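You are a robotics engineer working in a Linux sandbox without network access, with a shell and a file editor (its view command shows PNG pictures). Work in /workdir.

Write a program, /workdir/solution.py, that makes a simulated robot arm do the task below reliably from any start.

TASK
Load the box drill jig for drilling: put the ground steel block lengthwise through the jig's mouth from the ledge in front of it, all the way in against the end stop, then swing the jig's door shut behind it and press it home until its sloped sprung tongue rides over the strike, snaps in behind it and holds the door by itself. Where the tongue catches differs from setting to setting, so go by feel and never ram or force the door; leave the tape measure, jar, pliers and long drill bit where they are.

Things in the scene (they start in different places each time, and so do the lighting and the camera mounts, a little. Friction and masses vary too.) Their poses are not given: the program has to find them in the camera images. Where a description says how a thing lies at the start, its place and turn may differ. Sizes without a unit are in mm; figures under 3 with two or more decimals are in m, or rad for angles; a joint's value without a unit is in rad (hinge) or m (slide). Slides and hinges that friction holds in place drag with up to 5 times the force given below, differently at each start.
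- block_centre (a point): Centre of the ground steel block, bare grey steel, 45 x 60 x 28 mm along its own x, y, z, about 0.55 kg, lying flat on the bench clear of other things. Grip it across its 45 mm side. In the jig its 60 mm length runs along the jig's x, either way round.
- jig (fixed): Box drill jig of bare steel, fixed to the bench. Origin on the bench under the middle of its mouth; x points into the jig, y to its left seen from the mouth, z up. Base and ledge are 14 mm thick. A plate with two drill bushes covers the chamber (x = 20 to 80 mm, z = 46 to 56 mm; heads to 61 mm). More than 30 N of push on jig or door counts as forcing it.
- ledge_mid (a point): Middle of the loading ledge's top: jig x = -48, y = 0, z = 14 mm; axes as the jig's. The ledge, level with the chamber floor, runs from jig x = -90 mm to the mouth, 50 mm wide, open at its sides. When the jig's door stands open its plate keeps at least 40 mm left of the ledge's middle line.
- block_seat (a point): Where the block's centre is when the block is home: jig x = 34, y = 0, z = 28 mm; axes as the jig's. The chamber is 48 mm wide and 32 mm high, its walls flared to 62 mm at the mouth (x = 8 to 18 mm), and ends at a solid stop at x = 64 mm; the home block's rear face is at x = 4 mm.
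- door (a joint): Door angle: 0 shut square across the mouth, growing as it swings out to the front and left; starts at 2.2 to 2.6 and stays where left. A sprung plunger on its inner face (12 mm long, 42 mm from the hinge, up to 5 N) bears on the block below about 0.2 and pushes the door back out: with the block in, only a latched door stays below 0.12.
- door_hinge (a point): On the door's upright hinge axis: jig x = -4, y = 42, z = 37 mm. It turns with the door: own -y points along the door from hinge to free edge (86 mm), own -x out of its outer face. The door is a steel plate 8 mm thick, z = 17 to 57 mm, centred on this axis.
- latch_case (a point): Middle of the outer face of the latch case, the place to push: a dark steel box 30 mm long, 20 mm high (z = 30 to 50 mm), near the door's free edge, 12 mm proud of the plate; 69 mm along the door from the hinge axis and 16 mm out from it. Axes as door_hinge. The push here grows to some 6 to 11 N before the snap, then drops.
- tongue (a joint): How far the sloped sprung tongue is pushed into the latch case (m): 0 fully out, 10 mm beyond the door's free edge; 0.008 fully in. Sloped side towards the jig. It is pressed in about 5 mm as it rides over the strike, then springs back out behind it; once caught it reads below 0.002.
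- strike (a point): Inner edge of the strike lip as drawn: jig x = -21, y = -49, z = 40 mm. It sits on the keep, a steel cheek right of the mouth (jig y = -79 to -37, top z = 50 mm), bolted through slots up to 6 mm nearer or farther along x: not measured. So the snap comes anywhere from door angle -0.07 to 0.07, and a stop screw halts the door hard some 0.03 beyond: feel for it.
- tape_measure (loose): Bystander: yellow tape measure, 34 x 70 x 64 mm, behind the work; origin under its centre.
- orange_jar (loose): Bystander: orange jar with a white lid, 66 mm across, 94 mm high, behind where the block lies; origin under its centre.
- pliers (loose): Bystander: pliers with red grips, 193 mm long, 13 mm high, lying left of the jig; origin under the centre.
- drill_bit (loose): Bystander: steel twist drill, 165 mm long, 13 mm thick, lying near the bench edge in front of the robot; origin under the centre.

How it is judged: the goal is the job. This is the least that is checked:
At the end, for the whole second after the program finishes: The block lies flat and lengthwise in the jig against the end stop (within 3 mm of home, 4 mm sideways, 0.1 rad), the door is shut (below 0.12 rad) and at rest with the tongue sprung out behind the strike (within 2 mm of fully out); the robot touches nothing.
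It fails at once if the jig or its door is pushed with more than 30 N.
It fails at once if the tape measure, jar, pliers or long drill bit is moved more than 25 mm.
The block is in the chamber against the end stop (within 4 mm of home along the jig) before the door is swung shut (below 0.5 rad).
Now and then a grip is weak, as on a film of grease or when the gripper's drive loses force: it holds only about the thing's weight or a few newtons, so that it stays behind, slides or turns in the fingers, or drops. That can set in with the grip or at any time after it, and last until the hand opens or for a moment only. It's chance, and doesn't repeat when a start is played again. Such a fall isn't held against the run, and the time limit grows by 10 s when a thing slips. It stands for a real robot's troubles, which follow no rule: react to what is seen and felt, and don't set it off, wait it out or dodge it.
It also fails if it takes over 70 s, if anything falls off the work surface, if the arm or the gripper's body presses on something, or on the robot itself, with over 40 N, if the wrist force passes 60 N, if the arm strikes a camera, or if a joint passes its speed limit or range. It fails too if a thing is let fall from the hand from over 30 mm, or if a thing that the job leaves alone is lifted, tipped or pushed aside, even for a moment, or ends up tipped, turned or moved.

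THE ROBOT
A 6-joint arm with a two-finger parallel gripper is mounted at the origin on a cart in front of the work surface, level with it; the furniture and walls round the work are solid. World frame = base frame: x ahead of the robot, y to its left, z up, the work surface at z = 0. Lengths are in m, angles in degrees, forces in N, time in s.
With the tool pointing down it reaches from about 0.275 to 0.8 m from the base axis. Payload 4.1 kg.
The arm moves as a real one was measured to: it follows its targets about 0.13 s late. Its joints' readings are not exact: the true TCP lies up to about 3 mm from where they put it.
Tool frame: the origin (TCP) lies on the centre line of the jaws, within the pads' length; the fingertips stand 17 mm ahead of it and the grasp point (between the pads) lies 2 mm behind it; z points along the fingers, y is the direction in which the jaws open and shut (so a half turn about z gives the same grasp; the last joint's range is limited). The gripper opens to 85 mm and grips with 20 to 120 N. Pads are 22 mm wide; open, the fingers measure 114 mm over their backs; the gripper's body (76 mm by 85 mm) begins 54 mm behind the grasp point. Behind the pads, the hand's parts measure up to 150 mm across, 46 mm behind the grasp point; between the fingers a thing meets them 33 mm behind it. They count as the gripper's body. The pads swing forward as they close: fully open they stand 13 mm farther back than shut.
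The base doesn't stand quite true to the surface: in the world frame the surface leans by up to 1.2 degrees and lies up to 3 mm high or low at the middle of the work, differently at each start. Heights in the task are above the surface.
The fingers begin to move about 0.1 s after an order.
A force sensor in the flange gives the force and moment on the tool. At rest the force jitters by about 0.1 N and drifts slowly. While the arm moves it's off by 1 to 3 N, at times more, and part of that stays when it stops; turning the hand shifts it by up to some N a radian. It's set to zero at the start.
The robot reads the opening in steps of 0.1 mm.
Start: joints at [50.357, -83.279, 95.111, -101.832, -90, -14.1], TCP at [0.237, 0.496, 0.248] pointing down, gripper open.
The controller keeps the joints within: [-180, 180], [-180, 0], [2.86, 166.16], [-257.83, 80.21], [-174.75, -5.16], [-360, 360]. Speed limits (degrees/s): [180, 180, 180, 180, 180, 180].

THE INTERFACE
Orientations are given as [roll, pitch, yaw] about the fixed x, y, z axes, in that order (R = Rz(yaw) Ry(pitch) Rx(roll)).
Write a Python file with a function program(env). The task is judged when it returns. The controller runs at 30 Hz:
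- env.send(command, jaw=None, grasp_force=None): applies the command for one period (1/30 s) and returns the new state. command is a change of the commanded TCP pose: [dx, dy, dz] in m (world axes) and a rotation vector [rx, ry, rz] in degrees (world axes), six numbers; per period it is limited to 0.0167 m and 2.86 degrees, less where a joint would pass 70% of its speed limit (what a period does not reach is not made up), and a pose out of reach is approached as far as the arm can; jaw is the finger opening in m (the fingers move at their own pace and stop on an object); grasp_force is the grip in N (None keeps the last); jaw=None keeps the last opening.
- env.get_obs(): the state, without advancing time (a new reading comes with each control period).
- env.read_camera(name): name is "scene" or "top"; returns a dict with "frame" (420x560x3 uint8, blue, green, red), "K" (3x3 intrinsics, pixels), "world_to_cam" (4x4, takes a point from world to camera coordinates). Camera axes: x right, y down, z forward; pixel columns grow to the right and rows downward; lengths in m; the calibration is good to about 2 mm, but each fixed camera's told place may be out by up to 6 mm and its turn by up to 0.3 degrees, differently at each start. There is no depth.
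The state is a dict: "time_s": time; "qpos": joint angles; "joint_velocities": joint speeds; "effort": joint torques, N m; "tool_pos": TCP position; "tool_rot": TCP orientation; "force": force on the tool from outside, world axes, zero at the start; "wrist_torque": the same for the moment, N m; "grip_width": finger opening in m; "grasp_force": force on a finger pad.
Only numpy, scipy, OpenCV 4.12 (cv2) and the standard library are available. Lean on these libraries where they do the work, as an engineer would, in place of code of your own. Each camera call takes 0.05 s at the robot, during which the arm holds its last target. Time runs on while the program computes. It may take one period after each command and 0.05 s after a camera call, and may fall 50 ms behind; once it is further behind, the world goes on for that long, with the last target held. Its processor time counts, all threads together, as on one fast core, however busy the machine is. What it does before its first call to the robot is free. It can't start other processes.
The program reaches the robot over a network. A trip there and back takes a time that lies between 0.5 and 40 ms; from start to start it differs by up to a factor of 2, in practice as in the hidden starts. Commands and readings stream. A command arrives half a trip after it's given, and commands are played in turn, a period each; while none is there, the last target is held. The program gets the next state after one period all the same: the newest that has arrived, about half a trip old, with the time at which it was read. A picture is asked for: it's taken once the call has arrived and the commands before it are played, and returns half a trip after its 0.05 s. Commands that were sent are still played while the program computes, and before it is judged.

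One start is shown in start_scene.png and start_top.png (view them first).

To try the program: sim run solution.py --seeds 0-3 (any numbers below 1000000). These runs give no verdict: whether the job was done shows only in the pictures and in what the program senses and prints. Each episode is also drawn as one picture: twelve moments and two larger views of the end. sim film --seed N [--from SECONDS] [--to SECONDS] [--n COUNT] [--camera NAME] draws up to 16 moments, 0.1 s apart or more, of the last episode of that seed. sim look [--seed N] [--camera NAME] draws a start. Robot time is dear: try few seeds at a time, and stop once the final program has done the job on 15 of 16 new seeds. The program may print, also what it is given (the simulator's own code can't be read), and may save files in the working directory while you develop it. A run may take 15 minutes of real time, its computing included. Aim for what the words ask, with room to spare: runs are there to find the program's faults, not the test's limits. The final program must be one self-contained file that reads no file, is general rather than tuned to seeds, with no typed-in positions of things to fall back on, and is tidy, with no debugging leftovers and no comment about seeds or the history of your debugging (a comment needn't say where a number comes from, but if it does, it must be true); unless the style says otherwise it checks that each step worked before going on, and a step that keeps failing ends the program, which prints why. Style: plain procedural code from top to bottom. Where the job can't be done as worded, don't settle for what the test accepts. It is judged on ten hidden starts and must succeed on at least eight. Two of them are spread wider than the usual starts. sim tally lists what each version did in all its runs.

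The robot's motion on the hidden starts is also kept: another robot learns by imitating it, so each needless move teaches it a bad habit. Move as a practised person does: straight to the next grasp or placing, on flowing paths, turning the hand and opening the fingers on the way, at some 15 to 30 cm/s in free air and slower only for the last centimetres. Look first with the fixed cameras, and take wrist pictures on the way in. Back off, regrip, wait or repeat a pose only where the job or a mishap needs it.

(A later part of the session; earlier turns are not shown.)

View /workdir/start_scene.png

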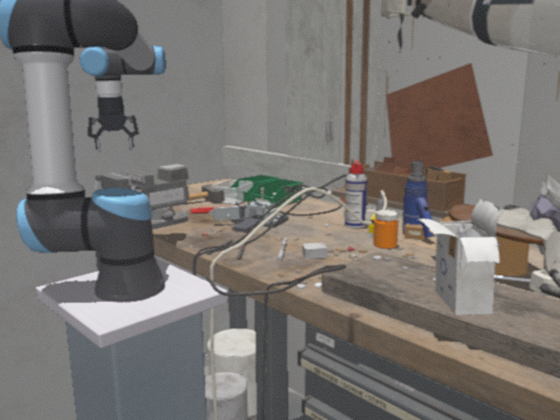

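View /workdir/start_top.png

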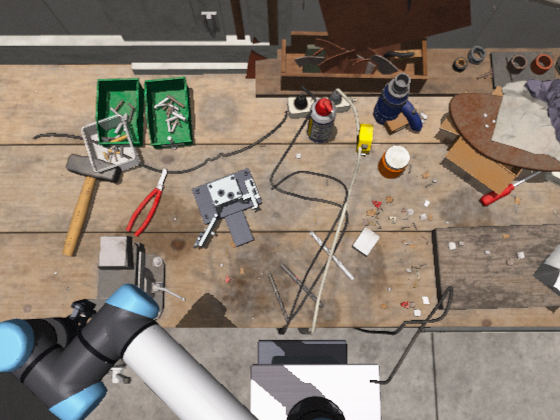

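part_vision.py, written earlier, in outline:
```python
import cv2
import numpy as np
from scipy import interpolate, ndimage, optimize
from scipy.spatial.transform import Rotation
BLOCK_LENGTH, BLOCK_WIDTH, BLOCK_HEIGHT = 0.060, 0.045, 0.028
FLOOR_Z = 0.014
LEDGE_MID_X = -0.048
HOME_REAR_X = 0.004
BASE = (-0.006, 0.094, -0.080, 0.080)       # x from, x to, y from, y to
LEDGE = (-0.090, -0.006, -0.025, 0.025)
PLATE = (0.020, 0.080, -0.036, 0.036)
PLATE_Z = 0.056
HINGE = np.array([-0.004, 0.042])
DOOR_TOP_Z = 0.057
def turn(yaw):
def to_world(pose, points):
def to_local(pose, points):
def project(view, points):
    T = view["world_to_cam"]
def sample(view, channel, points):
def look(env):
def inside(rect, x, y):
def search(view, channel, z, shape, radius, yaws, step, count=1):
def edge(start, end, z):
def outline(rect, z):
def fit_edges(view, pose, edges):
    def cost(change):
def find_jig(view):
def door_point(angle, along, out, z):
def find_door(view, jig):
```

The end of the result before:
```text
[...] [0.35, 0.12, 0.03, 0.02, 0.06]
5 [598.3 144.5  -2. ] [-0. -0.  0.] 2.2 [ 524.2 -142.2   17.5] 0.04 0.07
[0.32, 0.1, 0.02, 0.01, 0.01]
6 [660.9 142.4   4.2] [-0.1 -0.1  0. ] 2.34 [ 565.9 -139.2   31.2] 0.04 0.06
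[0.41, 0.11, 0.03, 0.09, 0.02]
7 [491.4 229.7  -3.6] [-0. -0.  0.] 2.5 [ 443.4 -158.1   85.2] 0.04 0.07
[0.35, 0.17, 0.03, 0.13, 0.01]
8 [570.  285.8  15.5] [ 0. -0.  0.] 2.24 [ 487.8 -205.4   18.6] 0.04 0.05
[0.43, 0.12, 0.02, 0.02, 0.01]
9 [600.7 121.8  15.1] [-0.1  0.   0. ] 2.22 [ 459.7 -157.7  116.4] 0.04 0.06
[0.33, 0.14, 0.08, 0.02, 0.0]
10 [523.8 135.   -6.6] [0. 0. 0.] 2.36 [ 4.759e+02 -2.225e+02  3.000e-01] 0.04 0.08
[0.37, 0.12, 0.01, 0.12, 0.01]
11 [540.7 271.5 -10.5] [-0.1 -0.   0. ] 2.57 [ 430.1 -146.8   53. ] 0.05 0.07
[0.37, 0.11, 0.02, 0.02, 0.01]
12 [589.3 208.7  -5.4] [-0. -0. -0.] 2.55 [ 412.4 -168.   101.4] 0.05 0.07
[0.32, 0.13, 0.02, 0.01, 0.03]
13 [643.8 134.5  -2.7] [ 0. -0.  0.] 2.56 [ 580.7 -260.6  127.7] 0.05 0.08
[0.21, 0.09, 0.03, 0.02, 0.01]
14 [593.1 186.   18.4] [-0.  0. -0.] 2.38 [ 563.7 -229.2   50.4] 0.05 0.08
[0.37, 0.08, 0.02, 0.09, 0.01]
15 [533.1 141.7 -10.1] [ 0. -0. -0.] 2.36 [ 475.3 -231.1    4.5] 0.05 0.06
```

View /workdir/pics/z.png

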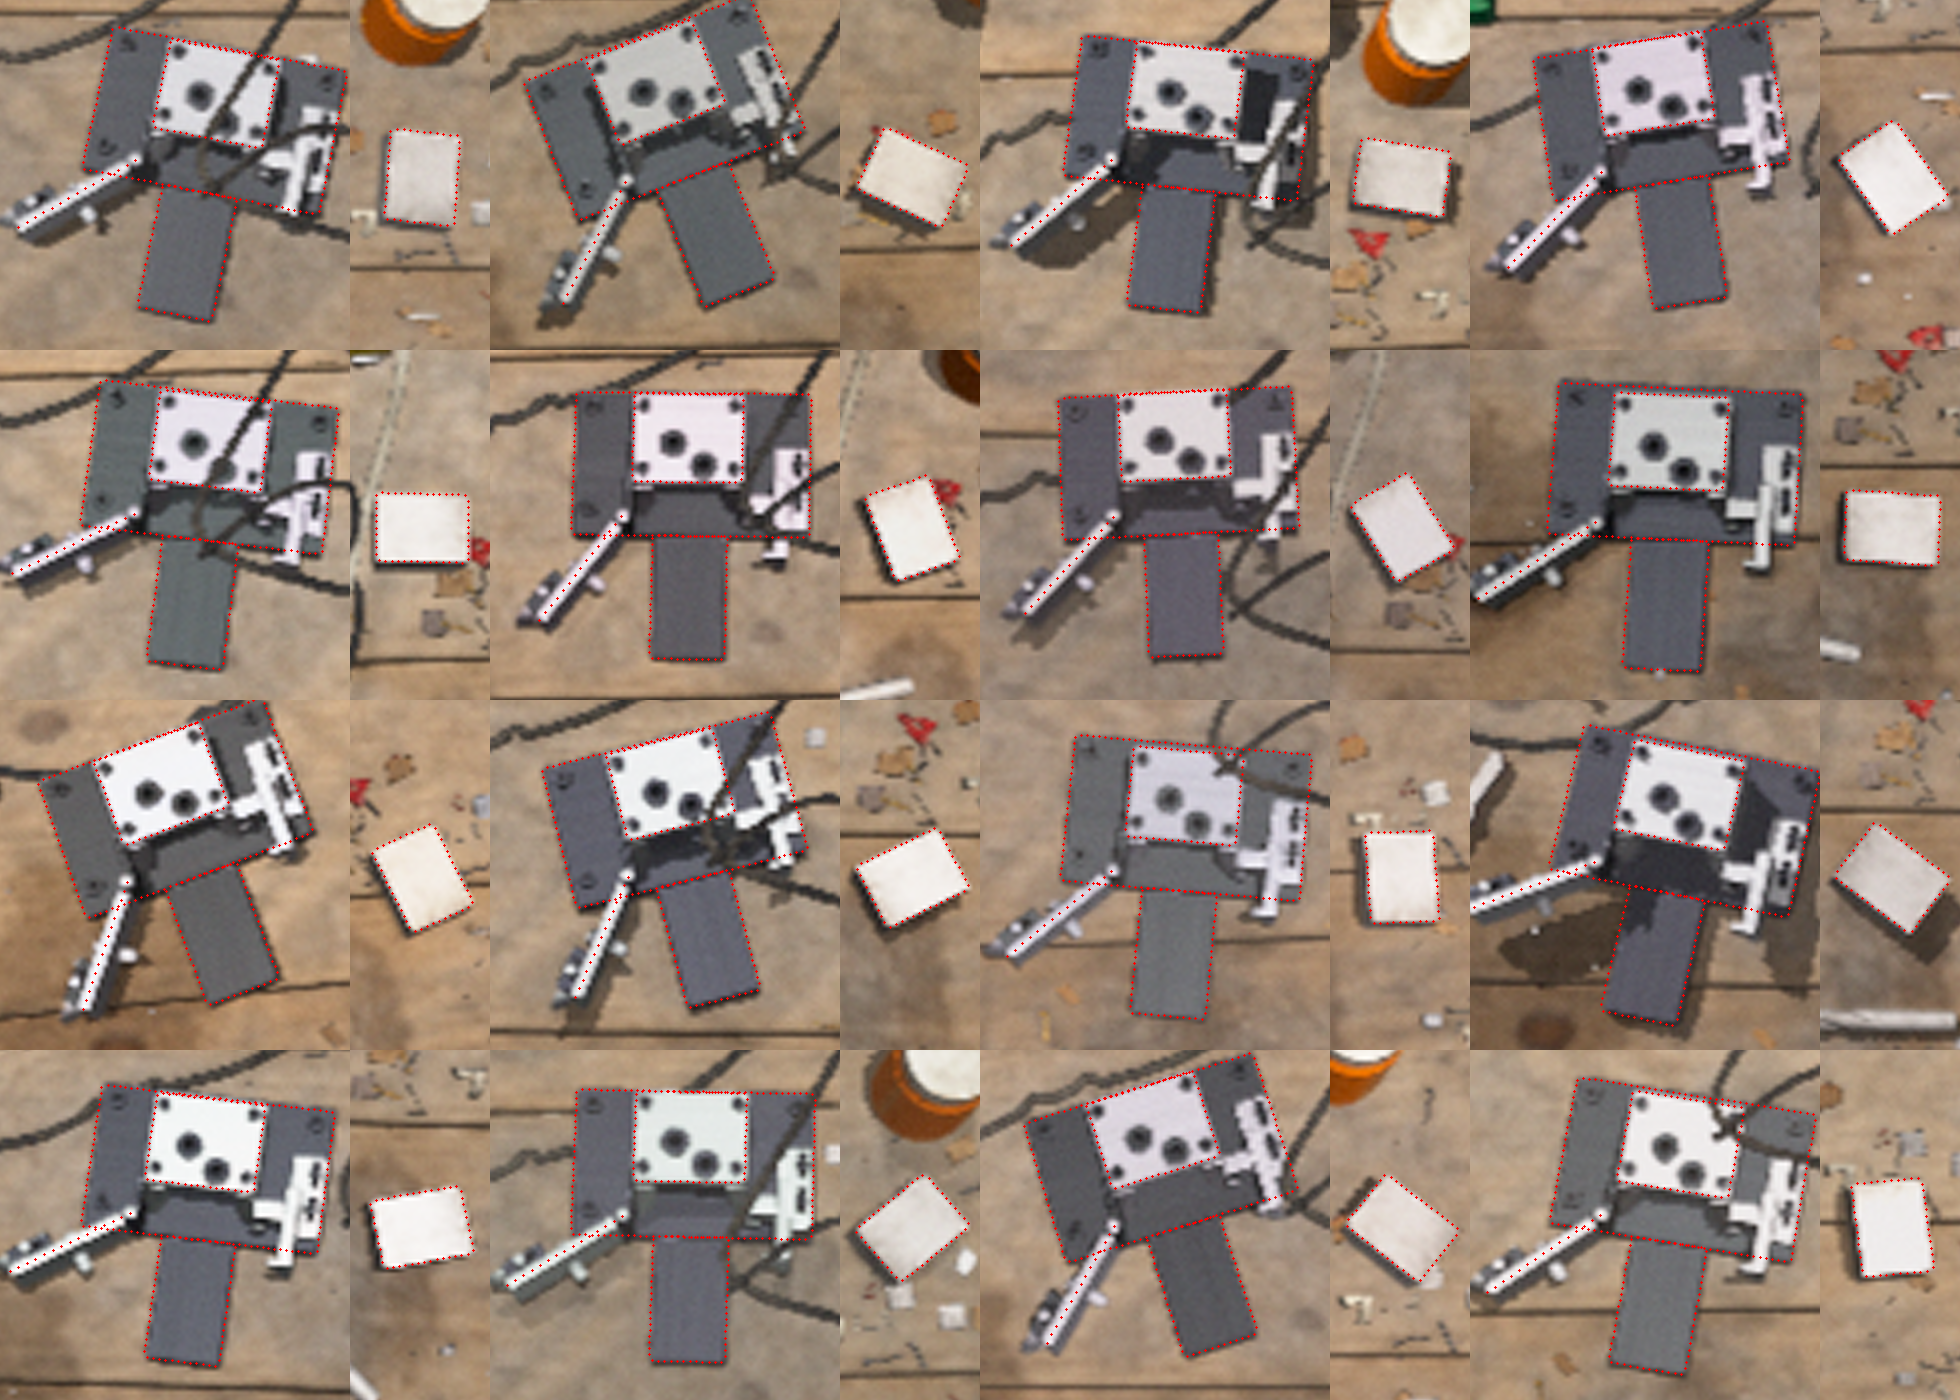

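```bash
cd /workdir; cat part_vision.py > ex1.py; cat >> ex1.py <<'E'

import pickle
def program(env):
    log=[];pics=[]
    o=env.get_obs(); cmd=np.r_[o['tool_pos'],np.radians(o['tool_rot'][2])]
    def send(t,**k):
        d=t-cmd; cmd[:]=t
        o=env.send([*d[:3],0,0,np.degrees(d[3])],**k); log.append((cmd.copy(),o)); return o
    def go(t,T,**k):
        a=cmd.copy(); n=int(T*30)
        for i in range(1,n+1):
            s=i/n; send(a+(np.array(t)-a)*s**3*(10-15*s+6*s*s),**k)
    def hold(n,**k):
        for _ in range(n): o=send(cmd.copy(),**k)
        return o
    def pic():
        o=hold(10); pics.append((o,env.read_camera('top'),env.read_camera('scene')))
    v=look(env); j=find_jig(v); b=find_block(v,j); pic()
    go([b[0],b[1],.15,j[2]],3); pic()
    go([b[0],b[1],.07,j[2]],.8); pic()
    p=to_world(j,[-.055,0,0])
    go([p[0],p[1],.15,j[2]],2,jaw=0.0); pic()
    go([p[0],p[1],.045,j[2]],1); pic()
    f0=hold(3)['force'].copy()
    for i in range(200):
        o=send(cmd-[0,0,.005/30,0])
        if o['force'][2]-f0[2]>4: break
    pic()
    go(cmd+[0,0,.02,0],.5)
    pickle.dump((j,b,log,pics),open('/workdir/data/e%d.pkl'%(j[0]*1e4),'wb'))
E
sim run ex1.py --seeds 0-1; ls data/e*; cat > a1.py <<'E'
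import pickle,glob,cv2,numpy as np
np.set_printoptions(precision=2,suppress=True,linewidth=170)
T=[]
for f in sorted(glob.glob('data/e*.pkl')):
    j,b,log,pics=pickle.load(open(f,'rb'))
    T.append(np.hstack([pics[i][1]['frame'] for i in(0,2,4)]));T.append(np.hstack([pics[i][2]['frame'] for i in(0,2,4)]))
    for c,o in log[:-60:12]+log[-60:-10:2]: print(round(o['time_s'],3),c[:3]*1e3,(o['tool_pos']-c[:3])*1e3,o['force'],o['tool_rot'],round(o['grip_width']*1e3,1))
cv2.imwrite('pics/z.png',np.vstack(T))
E
python3 a1.py
```

View /workdir/pics/z.png

```text
seed 0: ran (13.96 s)
  peaks (forces smoothed over 0.04 s; joint_speed as a share of its limit): {'wrist_N': 16.38, 'joint_speed': 0.39}
  printed:
    [0.25, 0.07, 0.02, 0.02, 0.01]
seed 1: ran (14.76 s)
  peaks (forces smoothed over 0.04 s; joint_speed as a share of its limit): {'wrist_N': 16.43, 'joint_speed': 0.35}
  printed:
    [0.31, 0.1, 0.02, 0.01, 0.07]
seed 0 drawn, picture: /workdir/pics/film_18_0.png
seed 1 drawn, picture: /workdir/pics/film_18_1.png
2 run
data/e5986.pkl
data/e6099.pkl
0.1 [237.13 496.24 248.31] [-0. -0. -0.] [ 0.34 -0.05  0.1 ] [180.    -0.    64.46] 85.4
0.65 [237.23 496.01 248.27] [-0.1   0.23  0.03] [0.02 0.15 0.02] [180.     0.    64.46] 85.4
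1.05 [247.32 472.61 244.82] [-5.76 13.4   1.96] [-0.79  0.44  0.81] [-180.     -0.     63.79] 85.4
1.45 [283.95 387.67 232.28] [-15.43  36.56   5.48] [ 1.55  2.54 -0.79] [-180.     -0.     59.77] 85.4
1.85 [345.22 245.61 211.3 ] [-22.45  54.31   8.17] [0.26 1.66 4.21] [180.    -0.01  51.65] 85.4
2.25 [416.15  81.15 187.01] [-23.76  58.3    8.61] [ 1.61  1.37 -1.27] [179.99  -0.01  41.13] 85.4
2.65 [477.42 -60.91 166.03] [-18.96  46.12   6.94] [-1.12  0.23  1.62] [180.     0.    31.04] 85.4
3.05 [ 514.05 -145.85  153.49] [-9.87 23.41  3.5 ] [-2.45 -2.34 -1.19] [-179.99    0.01   24.04] 85.4
3.45 [ 524.14 -169.24  150.03] [-1.55  3.5   0.51] [-2.73  0.2   0.67] [-180.      0.     21.23] 85.4
3.85 [ 524.25 -169.48  150.  ] [-0.01  0.01 -0.01] [-2.44  0.82 -0.79] [-180.      0.     20.99] 85.4
4.4 [ 524.25 -169.48  116.22] [ 0.22 -0.13 21.2 ] [-2.71 -0.22  2.62] [179.96  -0.03  20.99] 85.4
4.8 [ 524.25 -169.48   70.05] [-0.11  0.05  7.07] [-2.    0.02  0.22] [-179.96    0.03   20.98] 85.4
5.35 [ 524.25 -169.46   70.  ] [ 0.   -0.02 -0.01] [-2.45 -0.36  0.47] [-180.     -0.     20.98] 85.4
5.75 [ 525.89 -146.31   75.72] [ -1.03 -14.24  -3.55] [-2.11 -0.06 -0.54] [-180.      0.01   20.97] 42.6
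6.15 [532.23 -57.21  97.73] [ -2.42 -37.22  -9.23] [-2.07 -0.49 -0.2 ] [-179.99    0.01   20.97] 0.0
6.55 [540.62  60.8  126.88] [ -2.43 -40.73 -10.03] [-2.9   1.45  1.14] [180.    -0.    20.99] 0.0
6.95 [546.22 139.55 146.33] [ -1.28 -21.05  -5.16] [-4.74  0.47  0.67] [180.    -0.01  21.01] 0.0
7.35 [547.28 154.43 150.  ] [-0.07 -1.05 -0.26] [-3.31 -1.23  0.25] [180.    -0.01  21.  ] 0.0
7.9 [547.28 154.43 149.1 ] [ 0.   -0.01  0.89] [-3.07 -0.84  0.11] [180.    -0.    20.99] 0.0
8.3 [547.28 154.43  97.5 ] [ 0.27  0.02 25.4 ] [-3.41  0.78  1.89] [179.99  -0.04  20.99] 0.0
8.7 [547.28 154.43  45.9 ] [-0.08 -0.02 10.09] [-2.57 -0.61 -1.04] [-179.99    0.04   20.98] 0.0
9.1 [547.28 154.43  45.  ] [-0.01 -0.    0.01] [-2.9  -0.35  0.18] [-180.      0.     20.99] 0.0
9.65 [547.28 154.43  43.67] [ 0.01 -0.01  0.69] [-2.39 -0.47  0.75] [180.    -0.    20.99] 0.0
10.05 [547.28 154.43  41.67] [0.  0.  0.7] [-2.58 -0.2   0.84] [180.    -0.    20.99] 0.0
10.45 [547.28 154.43  39.67] [-0.   -0.01  0.7 ] [-2.15 -0.13  1.13] [180.    -0.    20.98] 0.0
10.85 [547.28 154.43  37.67] [0.   0.   0.71] [-2.26  0.09  0.65] [180.    -0.    20.99] 0.0
11.25 [547.28 154.43  35.67] [-0.   -0.01  0.7 ] [-2.33 -0.58  0.29] [180.     0.    20.98] 0.0
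11.317 [547.28 154.43  35.33] [-0.   -0.01  0.7 ] [-2.2  -0.3   0.49] [180.    -0.    20.99] 0.0
11.383 [547.28 154.43  35.  ] [ 0.   -0.01  0.71] [-1.75 -0.49  0.52] [180.    -0.    20.98] 0.0
11.45 [547.28 154.43  34.67] [ 0.   -0.01  0.71] [-2.02 -0.85  0.32] [180.    -0.    20.99] 0.0
11.517 [547.28 154.43  34.33] [-0.01 -0.01  0.7 ] [-1.84 -1.    0.62] [180.     0.    20.98] 0.0
11.583 [547.28 154.43  34.  ] [ 0.   -0.01  0.7 ] [-1.68 -0.53  0.41] [180.    -0.    20.99] 0.0
11.65 [547.28 154.43  33.67] [ 0.   -0.01  0.7 ] [-2.15 -0.84  0.17] [180.    -0.    20.98] 0.0
11.717 [547.28 154.43  33.33] [ 0.   -0.01  0.7 ] [-2.34 -1.18  0.15] [180.    -0.    20.99] 0.0
11.783 [547.28 154.43  33.  ] [-0.   0.   0.7] [-2.32 -0.77 -0.45] [180.    -0.    20.99] 0.0
11.85 [547.28 154.43  32.67] [0.  0.  0.7] [-2.71 -1.22  0.59] [180.    -0.    20.99] 0.0
11.917 [547.28 154.43  32.33] [-0.   -0.01  0.7 ] [-2.76 -0.67  0.08] [180.    -0.    20.98] 0.0
11.983 [547.28 154.43  32.  ] [-0.01  0.    0.7 ] [-2.09 -1.3   0.04] [180.    -0.    20.99] 0.0
12.05 [547.28 154.43  31.67] [-0.   0.   0.7] [-2.36 -1.21  0.41] [180.    -0.    20.99] 0.0
12.117 [547.28 154.43  31.33] [ 0.   -0.01  0.71] [-2.25 -0.84  0.4 ] [180.    -0.    20.98] 0.0
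12.183 [547.28 154.43  31.  ] [-0.   -0.01  0.7 ] [-2.37 -0.86  0.28] [180.    -0.    20.98] 0.0
12.25 [547.28 154.43  30.67] [ 0.   -0.01  0.7 ] [-2.28 -0.33  0.52] [180.    -0.    20.99] 0.0
12.317 [547.28 154.43  30.33] [-0.01  0.    0.7 ] [-2.56 -0.73  0.67] [180.    -0.    20.99] 0.0
12.383 [547.28 154.43  30.  ] [-0.   0.   0.7] [-2.52 -0.92  0.34] [180.    -0.    20.99] 0.0
12.45 [547.28 154.43  29.67] [ 0.02 -0.01  0.73] [-4.69 -1.07  6.13] [180.    -0.    20.98] 0.0
12.517 [547.28 154.43  29.67] [ 0.04 -0.01  0.65] [-8.86 -1.08 12.95] [179.99  -0.01  20.99] 0.0
12.583 [547.28 154.43  29.67] [0.06 0.   0.62] [-10.11  -1.3   14.74] [179.98  -0.02  20.99] 0.0
12.65 [547.28 154.43  29.67] [0.07 0.   0.63] [-10.56  -1.29  15.82] [179.98  -0.03  20.99] 0.0
12.717 [547.28 154.43  29.67] [0.06 0.01 0.62] [-10.88  -1.46  15.76] [179.98  -0.03  20.99] 0.0
12.783 [547.28 154.43  29.67] [ 0.06 -0.    0.62] [-10.87  -1.32  15.7 ] [179.98  -0.03  20.99] 0.0
13.0 [547.28 154.43  30.05] [0.06 0.01 0.23] [-10.65  -1.75  15.66] [179.98  -0.03  20.99] 0.0
13.067 [547.28 154.43  32.1 ] [ 0.04  0.   -1.76] [-8.49 -1.33 11.61] [179.98  -0.03  20.99] 0.0
0.092 [237.13 496.23 248.3 ] [-0.    0.01 -0.  ] [-0.18 -0.17  0.23] [180.     0.    64.46] 85.4
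0.633 [237.24 495.97 248.27] [-0.11  0.26  0.04] [-0.02 -0.04 -0.16] [-180.     -0.     64.46] 85.4
1.033 [248.   469.94 244.81] [-5.85 14.19  1.87] [-0.18  1.84  0.91] [-180.     -0.     63.22] 85.4
1.433 [287.05 375.45 232.27] [-15.46  38.45   5.22] [ 0.65 -0.56 -0.52] [-180.     -0.     56.04] 85.4
1.833 [352.37 217.41 211.29] [-22.34  56.98   7.74] [ 1.31  0.71 -0.28] [180.    -0.01  41.77] 85.4
2.233 [428.    34.44 187.01] [-23.79  61.64   8.23] [ 2.72 -0.27  0.54] [179.99  -0.02  23.39] 85.4
2.633 [ 493.32 -123.6   166.03] [-19.11  48.76   6.73] [ 4.45 -4.04 -0.18] [180.    0.    5.9] 85.4
3.033 [ 532.38 -218.1   153.49] [-10.05  24.88   3.37] [ 5.63 -5.7   1.75] [-180.      0.01   -6.16] 85.4
3.433 [ 543.13 -244.12  150.03] [-1.75  4.12  0.54] [ 3.95 -5.08 -0.14] [180.     0.   -10.93] 85.4
3.833 [ 543.24 -244.38  150.  ] [-0.25  0.58  0.07] [ 3.89 -5.07 -0.73] [-180.      0.    -11.32] 85.4
4.375 [ 543.24 -244.38  116.22] [-0.04  0.44 20.26] [ 3.61 -4.01  1.27] [179.98  -0.04 -11.32] 85.4
4.775 [ 543.24 -244.38   70.05] [-0.36  0.65  6.44] [ 3.77 -6.32 -0.41] [-179.98    0.05  -11.32] 85.4
5.317 [ 543.24 -244.37   70.  ] [-0.24  0.57  0.07] [ 3.82 -5.34 -0.03] [-180.      0.    -11.32] 85.4
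5.717 [ 544.16 -218.54   75.72] [ -0.84 -14.55  -3.36] [ 5.32 -7.2  -0.05] [-180.      0.01  -11.34] 41.3
6.117 [ 547.67 -119.12   97.73] [ -1.35 -38.61  -8.61] [ 4.   -5.8  -0.48] [-180.      0.01  -11.34] 0.0
6.517 [552.32  12.54 126.88] [ -1.2  -42.03  -9.32] [ 2.23 -7.15 -1.66] [-180.     -0.    -11.32] 0.0
6.917 [555.43 100.41 146.33] [ -0.76 -21.28  -4.7 ] [ 2.71 -4.72  0.72] [-179.99   -0.01  -11.3 ] 0.0
7.317 [556.01 117.01 150.  ] [-0.26 -0.45 -0.13] [ 4.73 -5.82 -0.53] [-180.     -0.01  -11.3 ] 0.0
7.858 [556.01 117.01 149.1 ] [-0.23  0.57  0.96] [ 4.96 -6.02 -0.59] [180.    -0.   -11.32] 0.0
8.258 [556.01 117.01  97.5 ] [ 0.04  0.58 24.11] [ 5.87 -5.49  0.43] [-179.99   -0.04  -11.32] 0.0
8.658 [556.01 117.01  45.9 ] [-0.33  0.57  9.34] [ 4.17 -6.96 -1.69] [179.99   0.04 -11.32] 0.0
9.058 [556.01 117.01  45.  ] [-0.25  0.58  0.09] [ 3.9  -5.23  0.18] [180.     0.   -11.32] 0.0
9.6 [556.01 117.01  43.67] [-0.23  0.58  0.74] [ 4.35 -5.8   0.62] [-180.     -0.    -11.32] 0.0
10.0 [556.01 117.01  41.67] [-0.23  0.58  0.75] [ 4.29 -6.03  0.45] [180.    -0.   -11.32] 0.0
10.4 [556.01 117.01  39.67] [-0.24  0.58  0.74] [ 4.36 -5.06  0.43] [180.    -0.   -11.32] 0.0
10.533 [556.01 117.01  39.  ] [-0.24  0.58  0.74] [ 4.56 -4.98  0.13] [180.     0.   -11.32] 0.0
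10.6 [556.01 117.01  38.67] [-0.24  0.58  0.74] [ 4.97 -5.03  0.79] [180.     0.   -11.32] 0.0
10.667 [556.01 117.01  38.33] [-0.24  0.58  0.74] [ 5.08 -5.29  0.78] [180.    -0.   -11.32] 0.0
10.733 [556.01 117.01  38.  ] [-0.24  0.58  0.74] [ 4.5  -5.33  0.17] [180.    -0.   -11.32] 0.0
10.8 [556.01 117.01  37.67] [-0.24  0.58  0.74] [ 4.17 -5.25  0.48] [180.    -0.   -11.32] 0.0
10.867 [556.01 117.01  37.33] [-0.24  0.58  0.74] [ 4.17 -5.07  0.78] [180.     0.   -11.32] 0.0
10.933 [556.01 117.01  37.  ] [-0.24  0.58  0.74] [ 4.48 -5.24 -0.04] [180.     0.   -11.32] 0.0
11.0 [556.01 117.01  36.67] [-0.25  0.58  0.73] [ 4.95 -4.86 -0.44] [180.     0.   -11.32] 0.0
11.067 [556.01 117.01  36.33] [-0.24  0.58  0.74] [ 4.57 -4.86 -0.18] [180.     0.   -11.32] 0.0
11.133 [556.01 117.01  36.  ] [-0.24  0.58  0.75] [ 4.26 -5.81 -0.26] [180.    -0.   -11.32] 0.0
11.2 [556.01 117.01  35.67] [-0.24  0.58  0.73] [ 4.04 -5.02 -0.52] [180.     0.   -11.32] 0.0
11.267 [556.01 117.01  35.33] [-0.24  0.57  0.74] [ 3.67 -5.24 -0.24] [180.     0.   -11.32] 0.0
11.333 [556.01 117.01  35.  ] [-0.25  0.58  0.74] [ 3.5  -5.41 -0.52] [180.     0.   -11.32] 0.0
11.4 [556.01 117.01  34.67] [-0.24  0.58  0.74] [ 3.68 -5.37  0.04] [180.    -0.   -11.32] 0.0
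11.467 [556.01 117.01  34.33] [-0.24  0.58  0.74] [ 3.72 -5.19 -0.84] [180.    -0.   -11.32] 0.0
11.533 [556.01 117.01  34.  ] [-0.24  0.58  0.74] [ 3.89 -5.2   0.25] [180.    -0.   -11.32] 0.0
11.6 [556.01 117.01  33.67] [-0.24  0.58  0.74] [ 3.93 -4.96 -0.01] [180.    -0.   -11.32] 0.0
11.667 [556.01 117.01  33.33] [-0.21  0.59  0.8 ] [ 1.48 -5.22  5.6 ] [-180.     -0.01  -11.32] -0.0
11.733 [556.01 117.01  33.33] [-0.19  0.6   0.72] [-1.67 -5.23 11.96] [-180.     -0.02  -11.31] 0.0
11.8 [556.01 117.01  33.33] [-0.17  0.6   0.71] [-2.9  -5.27 14.07] [180.    -0.03 -11.31] 0.0
11.867 [556.01 117.01  33.33] [-0.18  0.61  0.7 ] [-3.83 -5.73 14.4 ] [180.    -0.03 -11.31] 0.0
11.933 [556.01 117.01  33.33] [-0.17  0.61  0.71] [-3.44 -5.51 14.25] [180.    -0.04 -11.31] 0.0
12.0 [556.01 117.01  33.33] [-0.18  0.61  0.71] [-3.57 -5.38 14.39] [180.    -0.04 -11.31] 0.0
12.208 [556.01 117.01  33.72] [-0.17  0.61  0.33] [-3.89 -5.49 14.37] [180.    -0.04 -11.31] 0.0
12.275 [556.01 117.01  35.77] [-0.21  0.61 -1.67] [-0.25 -5.41  7.6 ] [180.    -0.03 -11.31] -0.0
```

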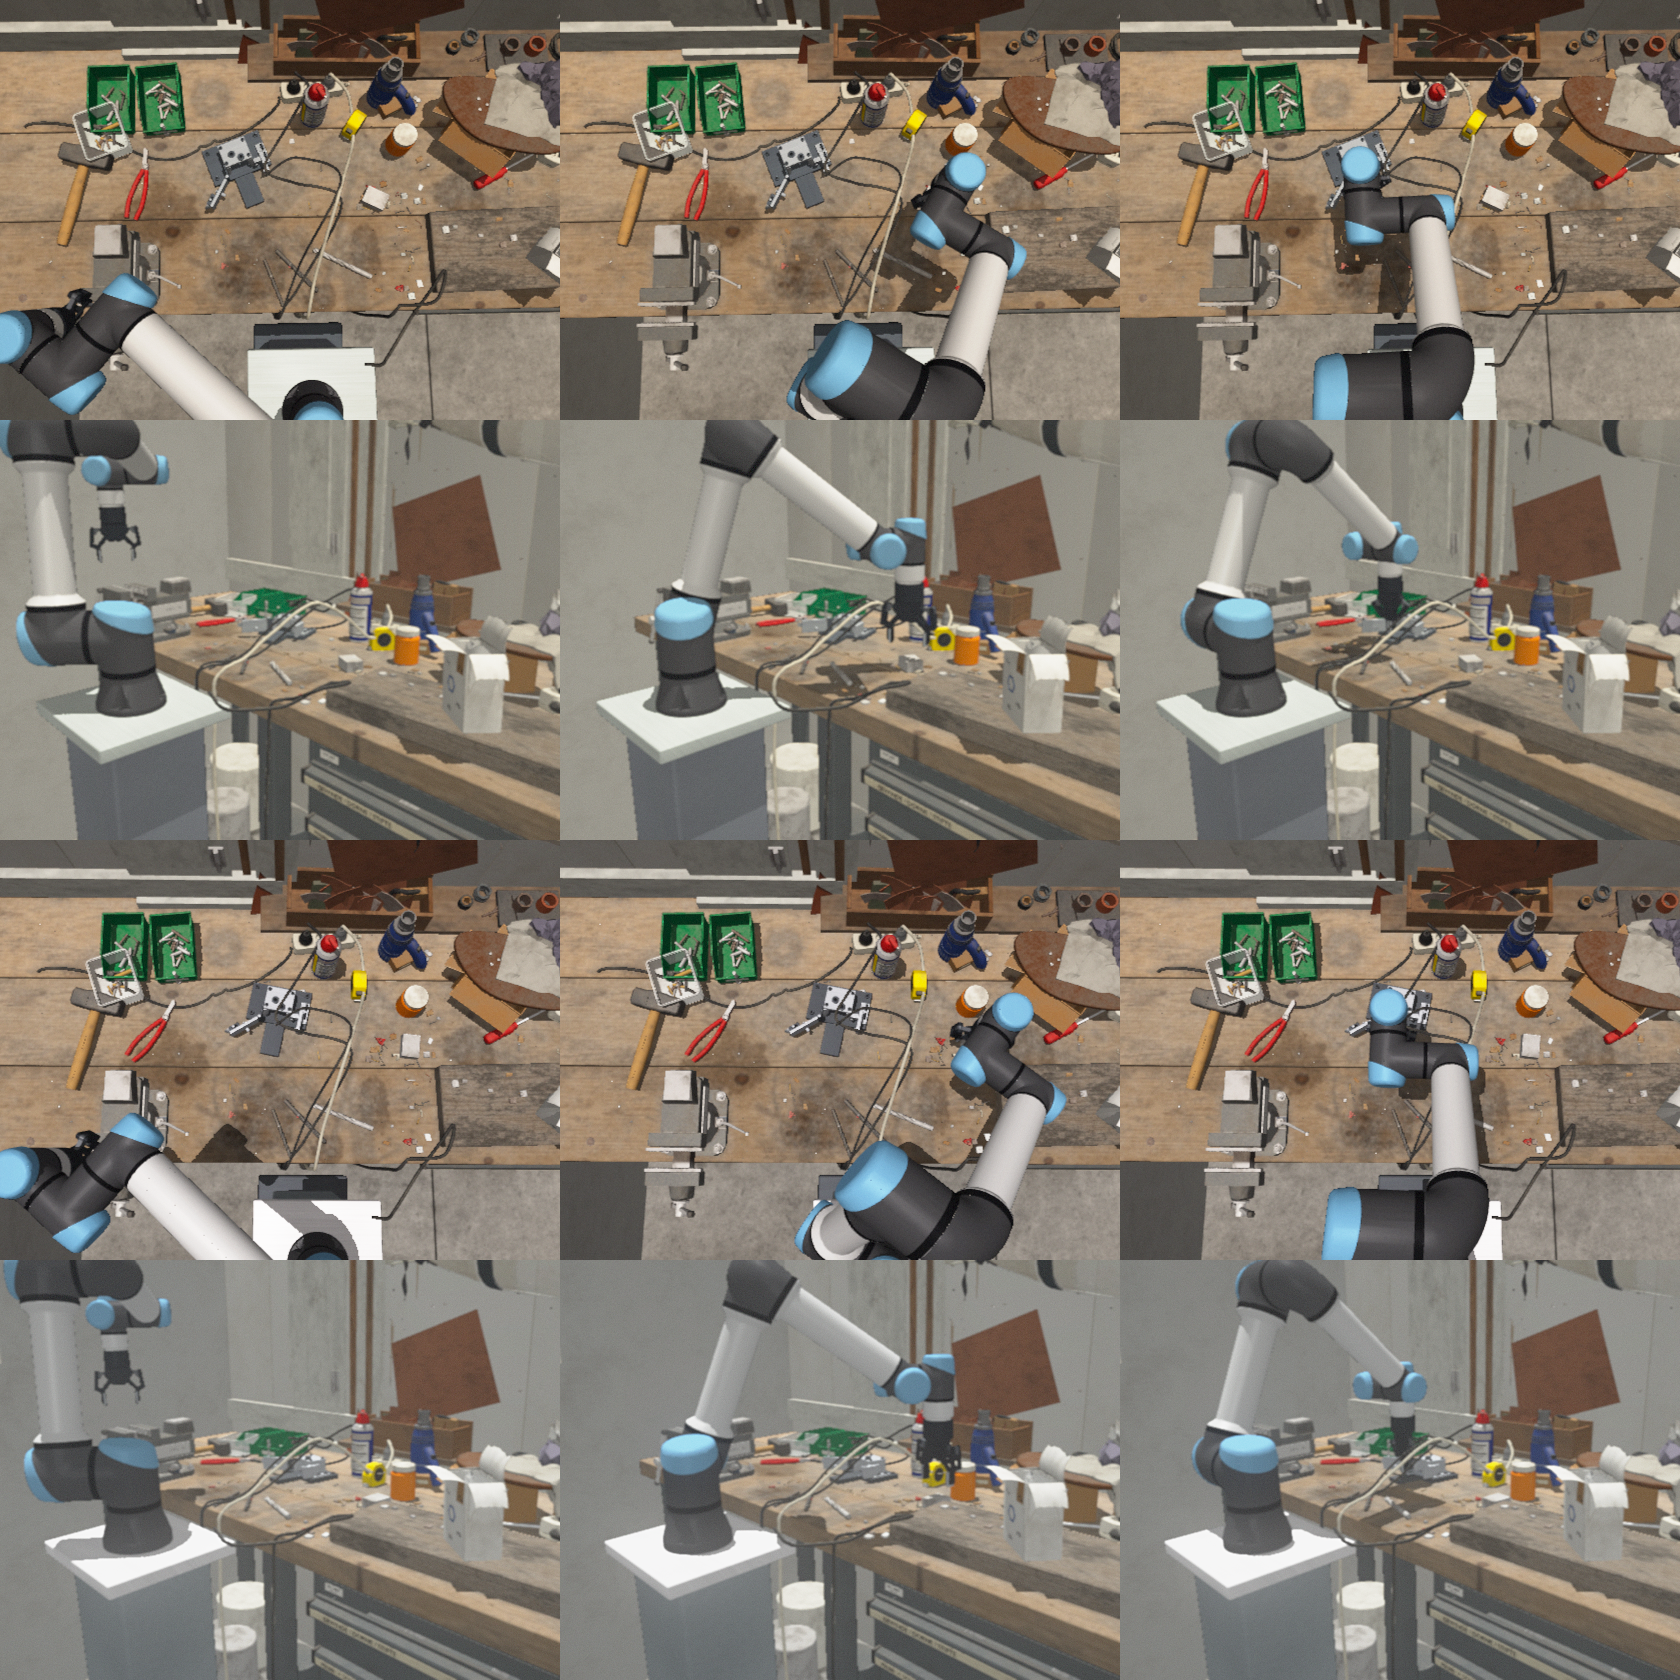

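```bash
cd /workdir; cat > a2.py <<'E'
import pickle,glob,cv2,numpy as np
from part_vision import *
np.set_printoptions(precision=2,suppress=True,linewidth=170)
T=[]
for f in sorted(glob.glob('data/e*.pkl')):
    j,b,log,pics=pickle.load(open(f,'rb')); row=[]
    for o,top,sc in pics[1:5]:
        im=top['frame'].astype(np.float32); top['blue']=(im[...,0]-im[...,2])/(im.sum(2)+20)
        c=o['tool_pos']+[0,0,.31]
        a=np.arange(0,360,5)/57.296; r=np.arange(.015,.06,.0005)
        P=c+np.stack([np.cos(a)[:,None]*r,np.sin(a)[:,None]*r,0*a[:,None]*r],-1)
        S=sample(top,'blue',P); R=r[np.argmax(S<.1,1)]
        Q=np.c_[R*np.cos(a),R*np.sin(a)]
        s=optimize.least_squares(lambda p:np.hypot(*(Q-p[:2]).T)-p[2],[0,0,.035]); print(o['tool_pos']*1e3,s.x*1e3,np.std(s.fun)*1e3,S[:,0].mean())
        uv=project(top,c).astype(int); row.append(cv2.resize(top['frame'][uv[1]-30:uv[1]+30,uv[0]-30:uv[0]+30],None,fx=6,fy=6,interpolation=cv2.INTER_CUBIC))
    o,top,sc=pics[2]
    im=cv2.resize(sc['frame'],None,fx=6,fy=6,interpolation=cv2.INTER_CUBIC)
    for h in(.28,.29,.30,.31,.32,.33,.34): 
        p=(project(sc,o['tool_pos']+[0,0,h])+.5)*6; cv2.circle(im,(int(p[0]),int(p[1])),2,(0,0,255),-1)
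    row.append(im[int(p[1])-100:int(p[1])+260,int(p[0])-180:int(p[0])+180])
    T.append(np.hstack(row))
cv2.imwrite('pics/z.png',np.vstack(T))
E
python3 a2.py
```

View /workdir/pics/z.png

```text
[ 524.24 -169.48  149.99] [-8.89  9.28 37.88] 1.1366848714154156 0.13600461
[ 524.24 -169.48   70.01] [-8.91  9.49 37.75] 0.9573218877899514 0.13773619
[547.28 154.42 149.99] [-8.28  1.83 37.91] 0.6510420682305279 0.14389549
[547.27 154.42  45.  ] [-8.01  2.22 37.94] 0.6052035986317144 0.13986261
[ 543.   -243.81  150.07] [-2.32  3.34 38.57] 1.4560157945599153 0.16086696
[ 543.   -243.8    70.09] [-2.51  2.89 38.47] 1.1182366716571364 0.15993404
[555.78 117.58 150.08] [-0.7  -3.21 38.07] 0.7901249302476561 0.1506931
[555.77 117.59  45.08] [-0.08 -2.71 38.39] 0.8230368953527138 0.14528391
```

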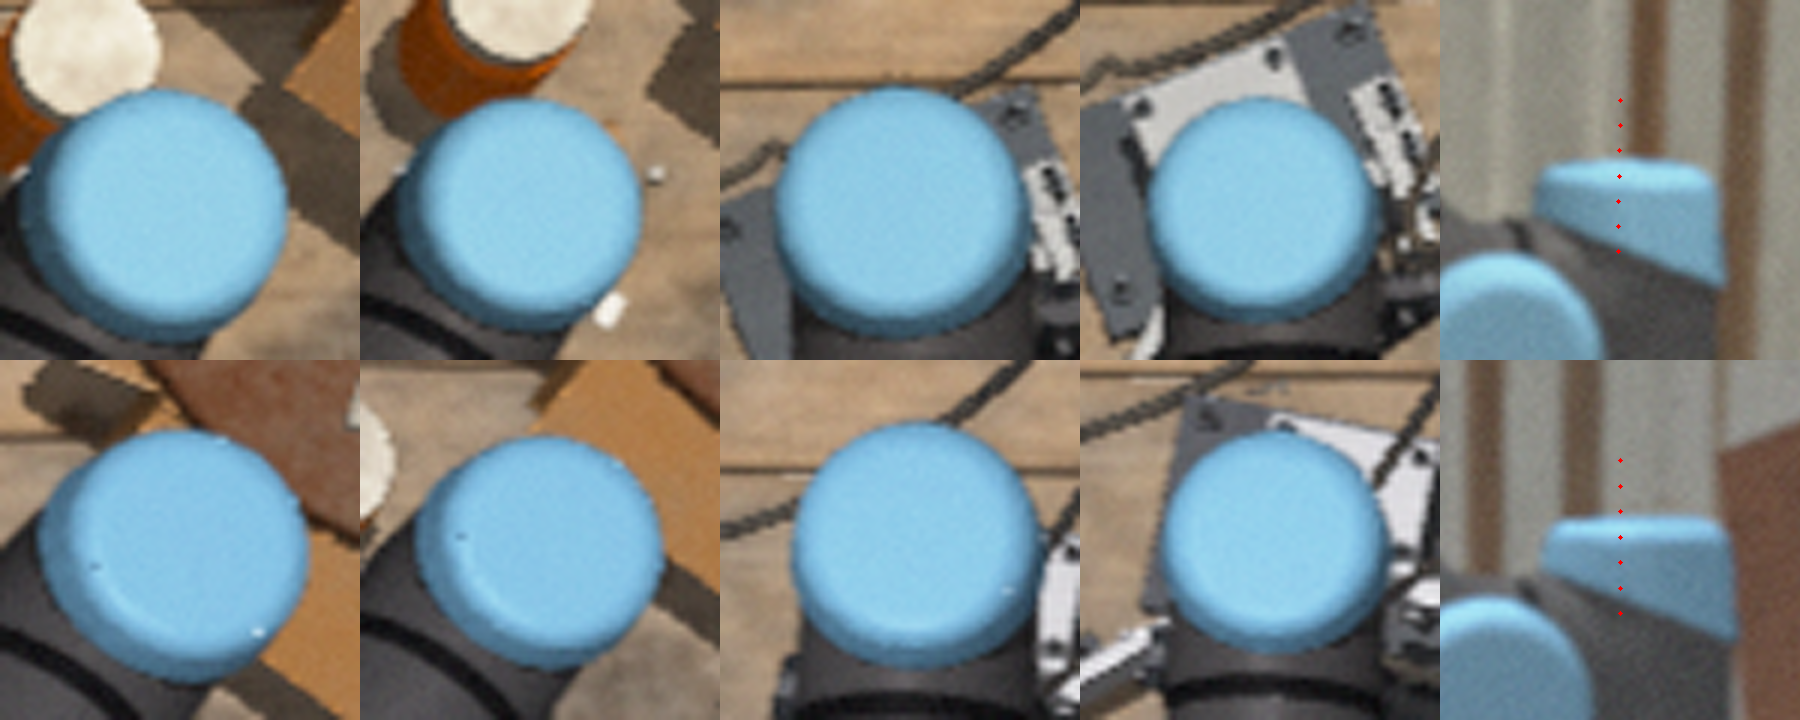

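```bash
cd /workdir; cat > t2.py <<'E'
import pickle,time,cv2,numpy as np
from part_vision import *
np.set_printoptions(precision=1,suppress=True,linewidth=170)
class E:
    def __init__(s,f): s.f=f
    def read_camera(s,n): return s.f
for i in range(16):
    d=pickle.load(open(f'data/s{i}.pkl','rb'))
    v=look(E(d['top'][0])); j=find_jig(v); b=find_block(v,j)
    c=search(v,'steel',.094,lambda x,y:np.hypot(x,y)<.033,.05,[0],.002,4)
    c=[p for p,s in c if p[0]>.55 and p[1]<-.08 and np.hypot(*(p-b)[:2])>.04][0]
    top=(-.03,.03,-.0225,.0225)
    print(i,c[:2]*1e3,to_local(b,[c[0],c[1],0])*1e3,[( (p[:2]*1e3).round(),round(float(s),2)) for p,s in search(v, "steel", BLOCK_HEIGHT, lambda x, y: inside(top, x, y),0.045, np.radians(np.arange(0, 180, 12)), 0.004, count=4)])
E
python3 t2.py
```

```text
[0.25, 0.07, 0.02, 0.02, 0.01]
0 [ 658. -248.] [114.4   9.4   0. ] [(array([ 544., -246.]), 0.87), (array([ 676., -266.]), 0.8), (array([328., 470.]), 0.72), (array([436., 170.]), 0.64)]
[0.31, 0.1, 0.02, 0.01, 0.07]
1 [ 674. -240.] [   3.5 -165.5    0. ] [(array([ 524., -170.]), 0.93), (array([ 692., -254.]), 0.82), (array([300., 470.]), 0.73), (array([428., 178.]), 0.64)]
[0.26, 0.14, 0.02, 0.03, 0.01]
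2 [ 688. -204.] [  1.9 -89.5   0. ] [(array([ 600., -190.]), 0.87), (array([ 708., -218.]), 0.82), (array([340., 486.]), 0.75), (array([436., 170.]), 0.64)]
[0.36, 0.13, 0.02, 0.08, 0.01]
3 [ 694. -248.] [ 231.4 -187.7    0. ] [(array([ 396., -214.]), 0.94), (array([ 716., -262.]), 0.81), (array([336., 466.]), 0.71), (array([416., 502.]), 0.63)]
[0.29, 0.09, 0.03, 0.02, 0.02]
4 [ 690. -254.] [-117.3 -135.7    0. ] [(array([ 560., -130.]), 0.9), (array([ 708., -270.]), 0.82), (array([304., 466.]), 0.73), (array([428., 170.]), 0.63)]
[0.35, 0.12, 0.03, 0.02, 0.06]
5 [ 646. -206.] [ 97.1 -97.4   0. ] [(array([ 524., -142.]), 0.91), (array([ 664., -218.]), 0.8), (array([332., 470.]), 0.74), (array([432., 166.]), 0.64)]
[0.32, 0.1, 0.02, 0.01, 0.01]
6 [ 694. -270.] [  41.7 -178.2    0. ] [(array([ 568., -138.]), 0.9), (array([ 716., -286.]), 0.82), (array([316., 474.]), 0.76), (array([724., 150.]), 0.63)]
[0.41, 0.11, 0.03, 0.09, 0.02]
7 [ 690. -244.] [ -64.8 -253.     0. ] [(array([ 444., -158.]), 0.95), (array([ 708., -262.]), 0.81), (array([324., 470.]), 0.75), (array([432., 230.]), 0.74)]
[0.35, 0.17, 0.03, 0.13, 0.01]
8 [ 686. -220.] [183.2 -77.1   0. ] [(array([ 488., -206.]), 0.91), (array([ 708., -234.]), 0.82), (array([328., 450.]), 0.73), (array([512., 270.]), 0.67)]
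[0.43, 0.12, 0.02, 0.02, 0.01]
9 [ 696. -230.] [-169.7 -179.7    0. ] [(array([ 460., -158.]), 0.95), (array([ 716., -246.]), 0.83), (array([336., 462.]), 0.75), (array([660., 138.]), 0.64)]
[0.33, 0.14, 0.08, 0.02, 0.0]
10 [ 660. -270.] [183.9 -48.3   0. ] [(array([ 476., -222.]), 0.95), (array([ 676., -286.]), 0.81), (array([464., 142.]), 0.73), (array([312., 458.]), 0.73)]
[0.37, 0.12, 0.01, 0.12, 0.01]
11 [ 660. -248.] [  57.5 -244.6    0. ] [(array([ 432., -146.]), 0.92), (array([ 680., -266.]), 0.83), (array([332., 466.]), 0.76), (array([480., 282.]), 0.73)]
[0.37, 0.11, 0.02, 0.02, 0.01]
12 [ 664. -214.] [ -94.8 -237.5    0. ] [(array([ 412., -170.]), 0.93), (array([ 688., -230.]), 0.8), (array([340., 458.]), 0.74), (array([432., 170.]), 0.63)]
[0.32, 0.13, 0.02, 0.01, 0.03]
13 [ 678. -280.] [-74.8 -65.1   0. ] [(array([ 580., -262.]), 0.86), (array([ 696., -294.]), 0.82), (array([312., 478.]), 0.74), (array([436., 170.]), 0.64)]
[0.21, 0.09, 0.03, 0.02, 0.01]
14 [ 686. -196.] [103.5 -73.1   0. ] [(array([ 564., -230.]), 0.91), (array([ 708., -210.]), 0.81), (array([332., 462.]), 0.71), (array([432., 174.]), 0.64)]
[0.37, 0.08, 0.02, 0.09, 0.01]
15 [ 656. -228.] [180.4 -10.9   0. ] [(array([ 476., -230.]), 0.94), (array([ 676., -242.]), 0.8), (array([332., 486.]), 0.74), (array([476., 150.]), 0.69)]
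```

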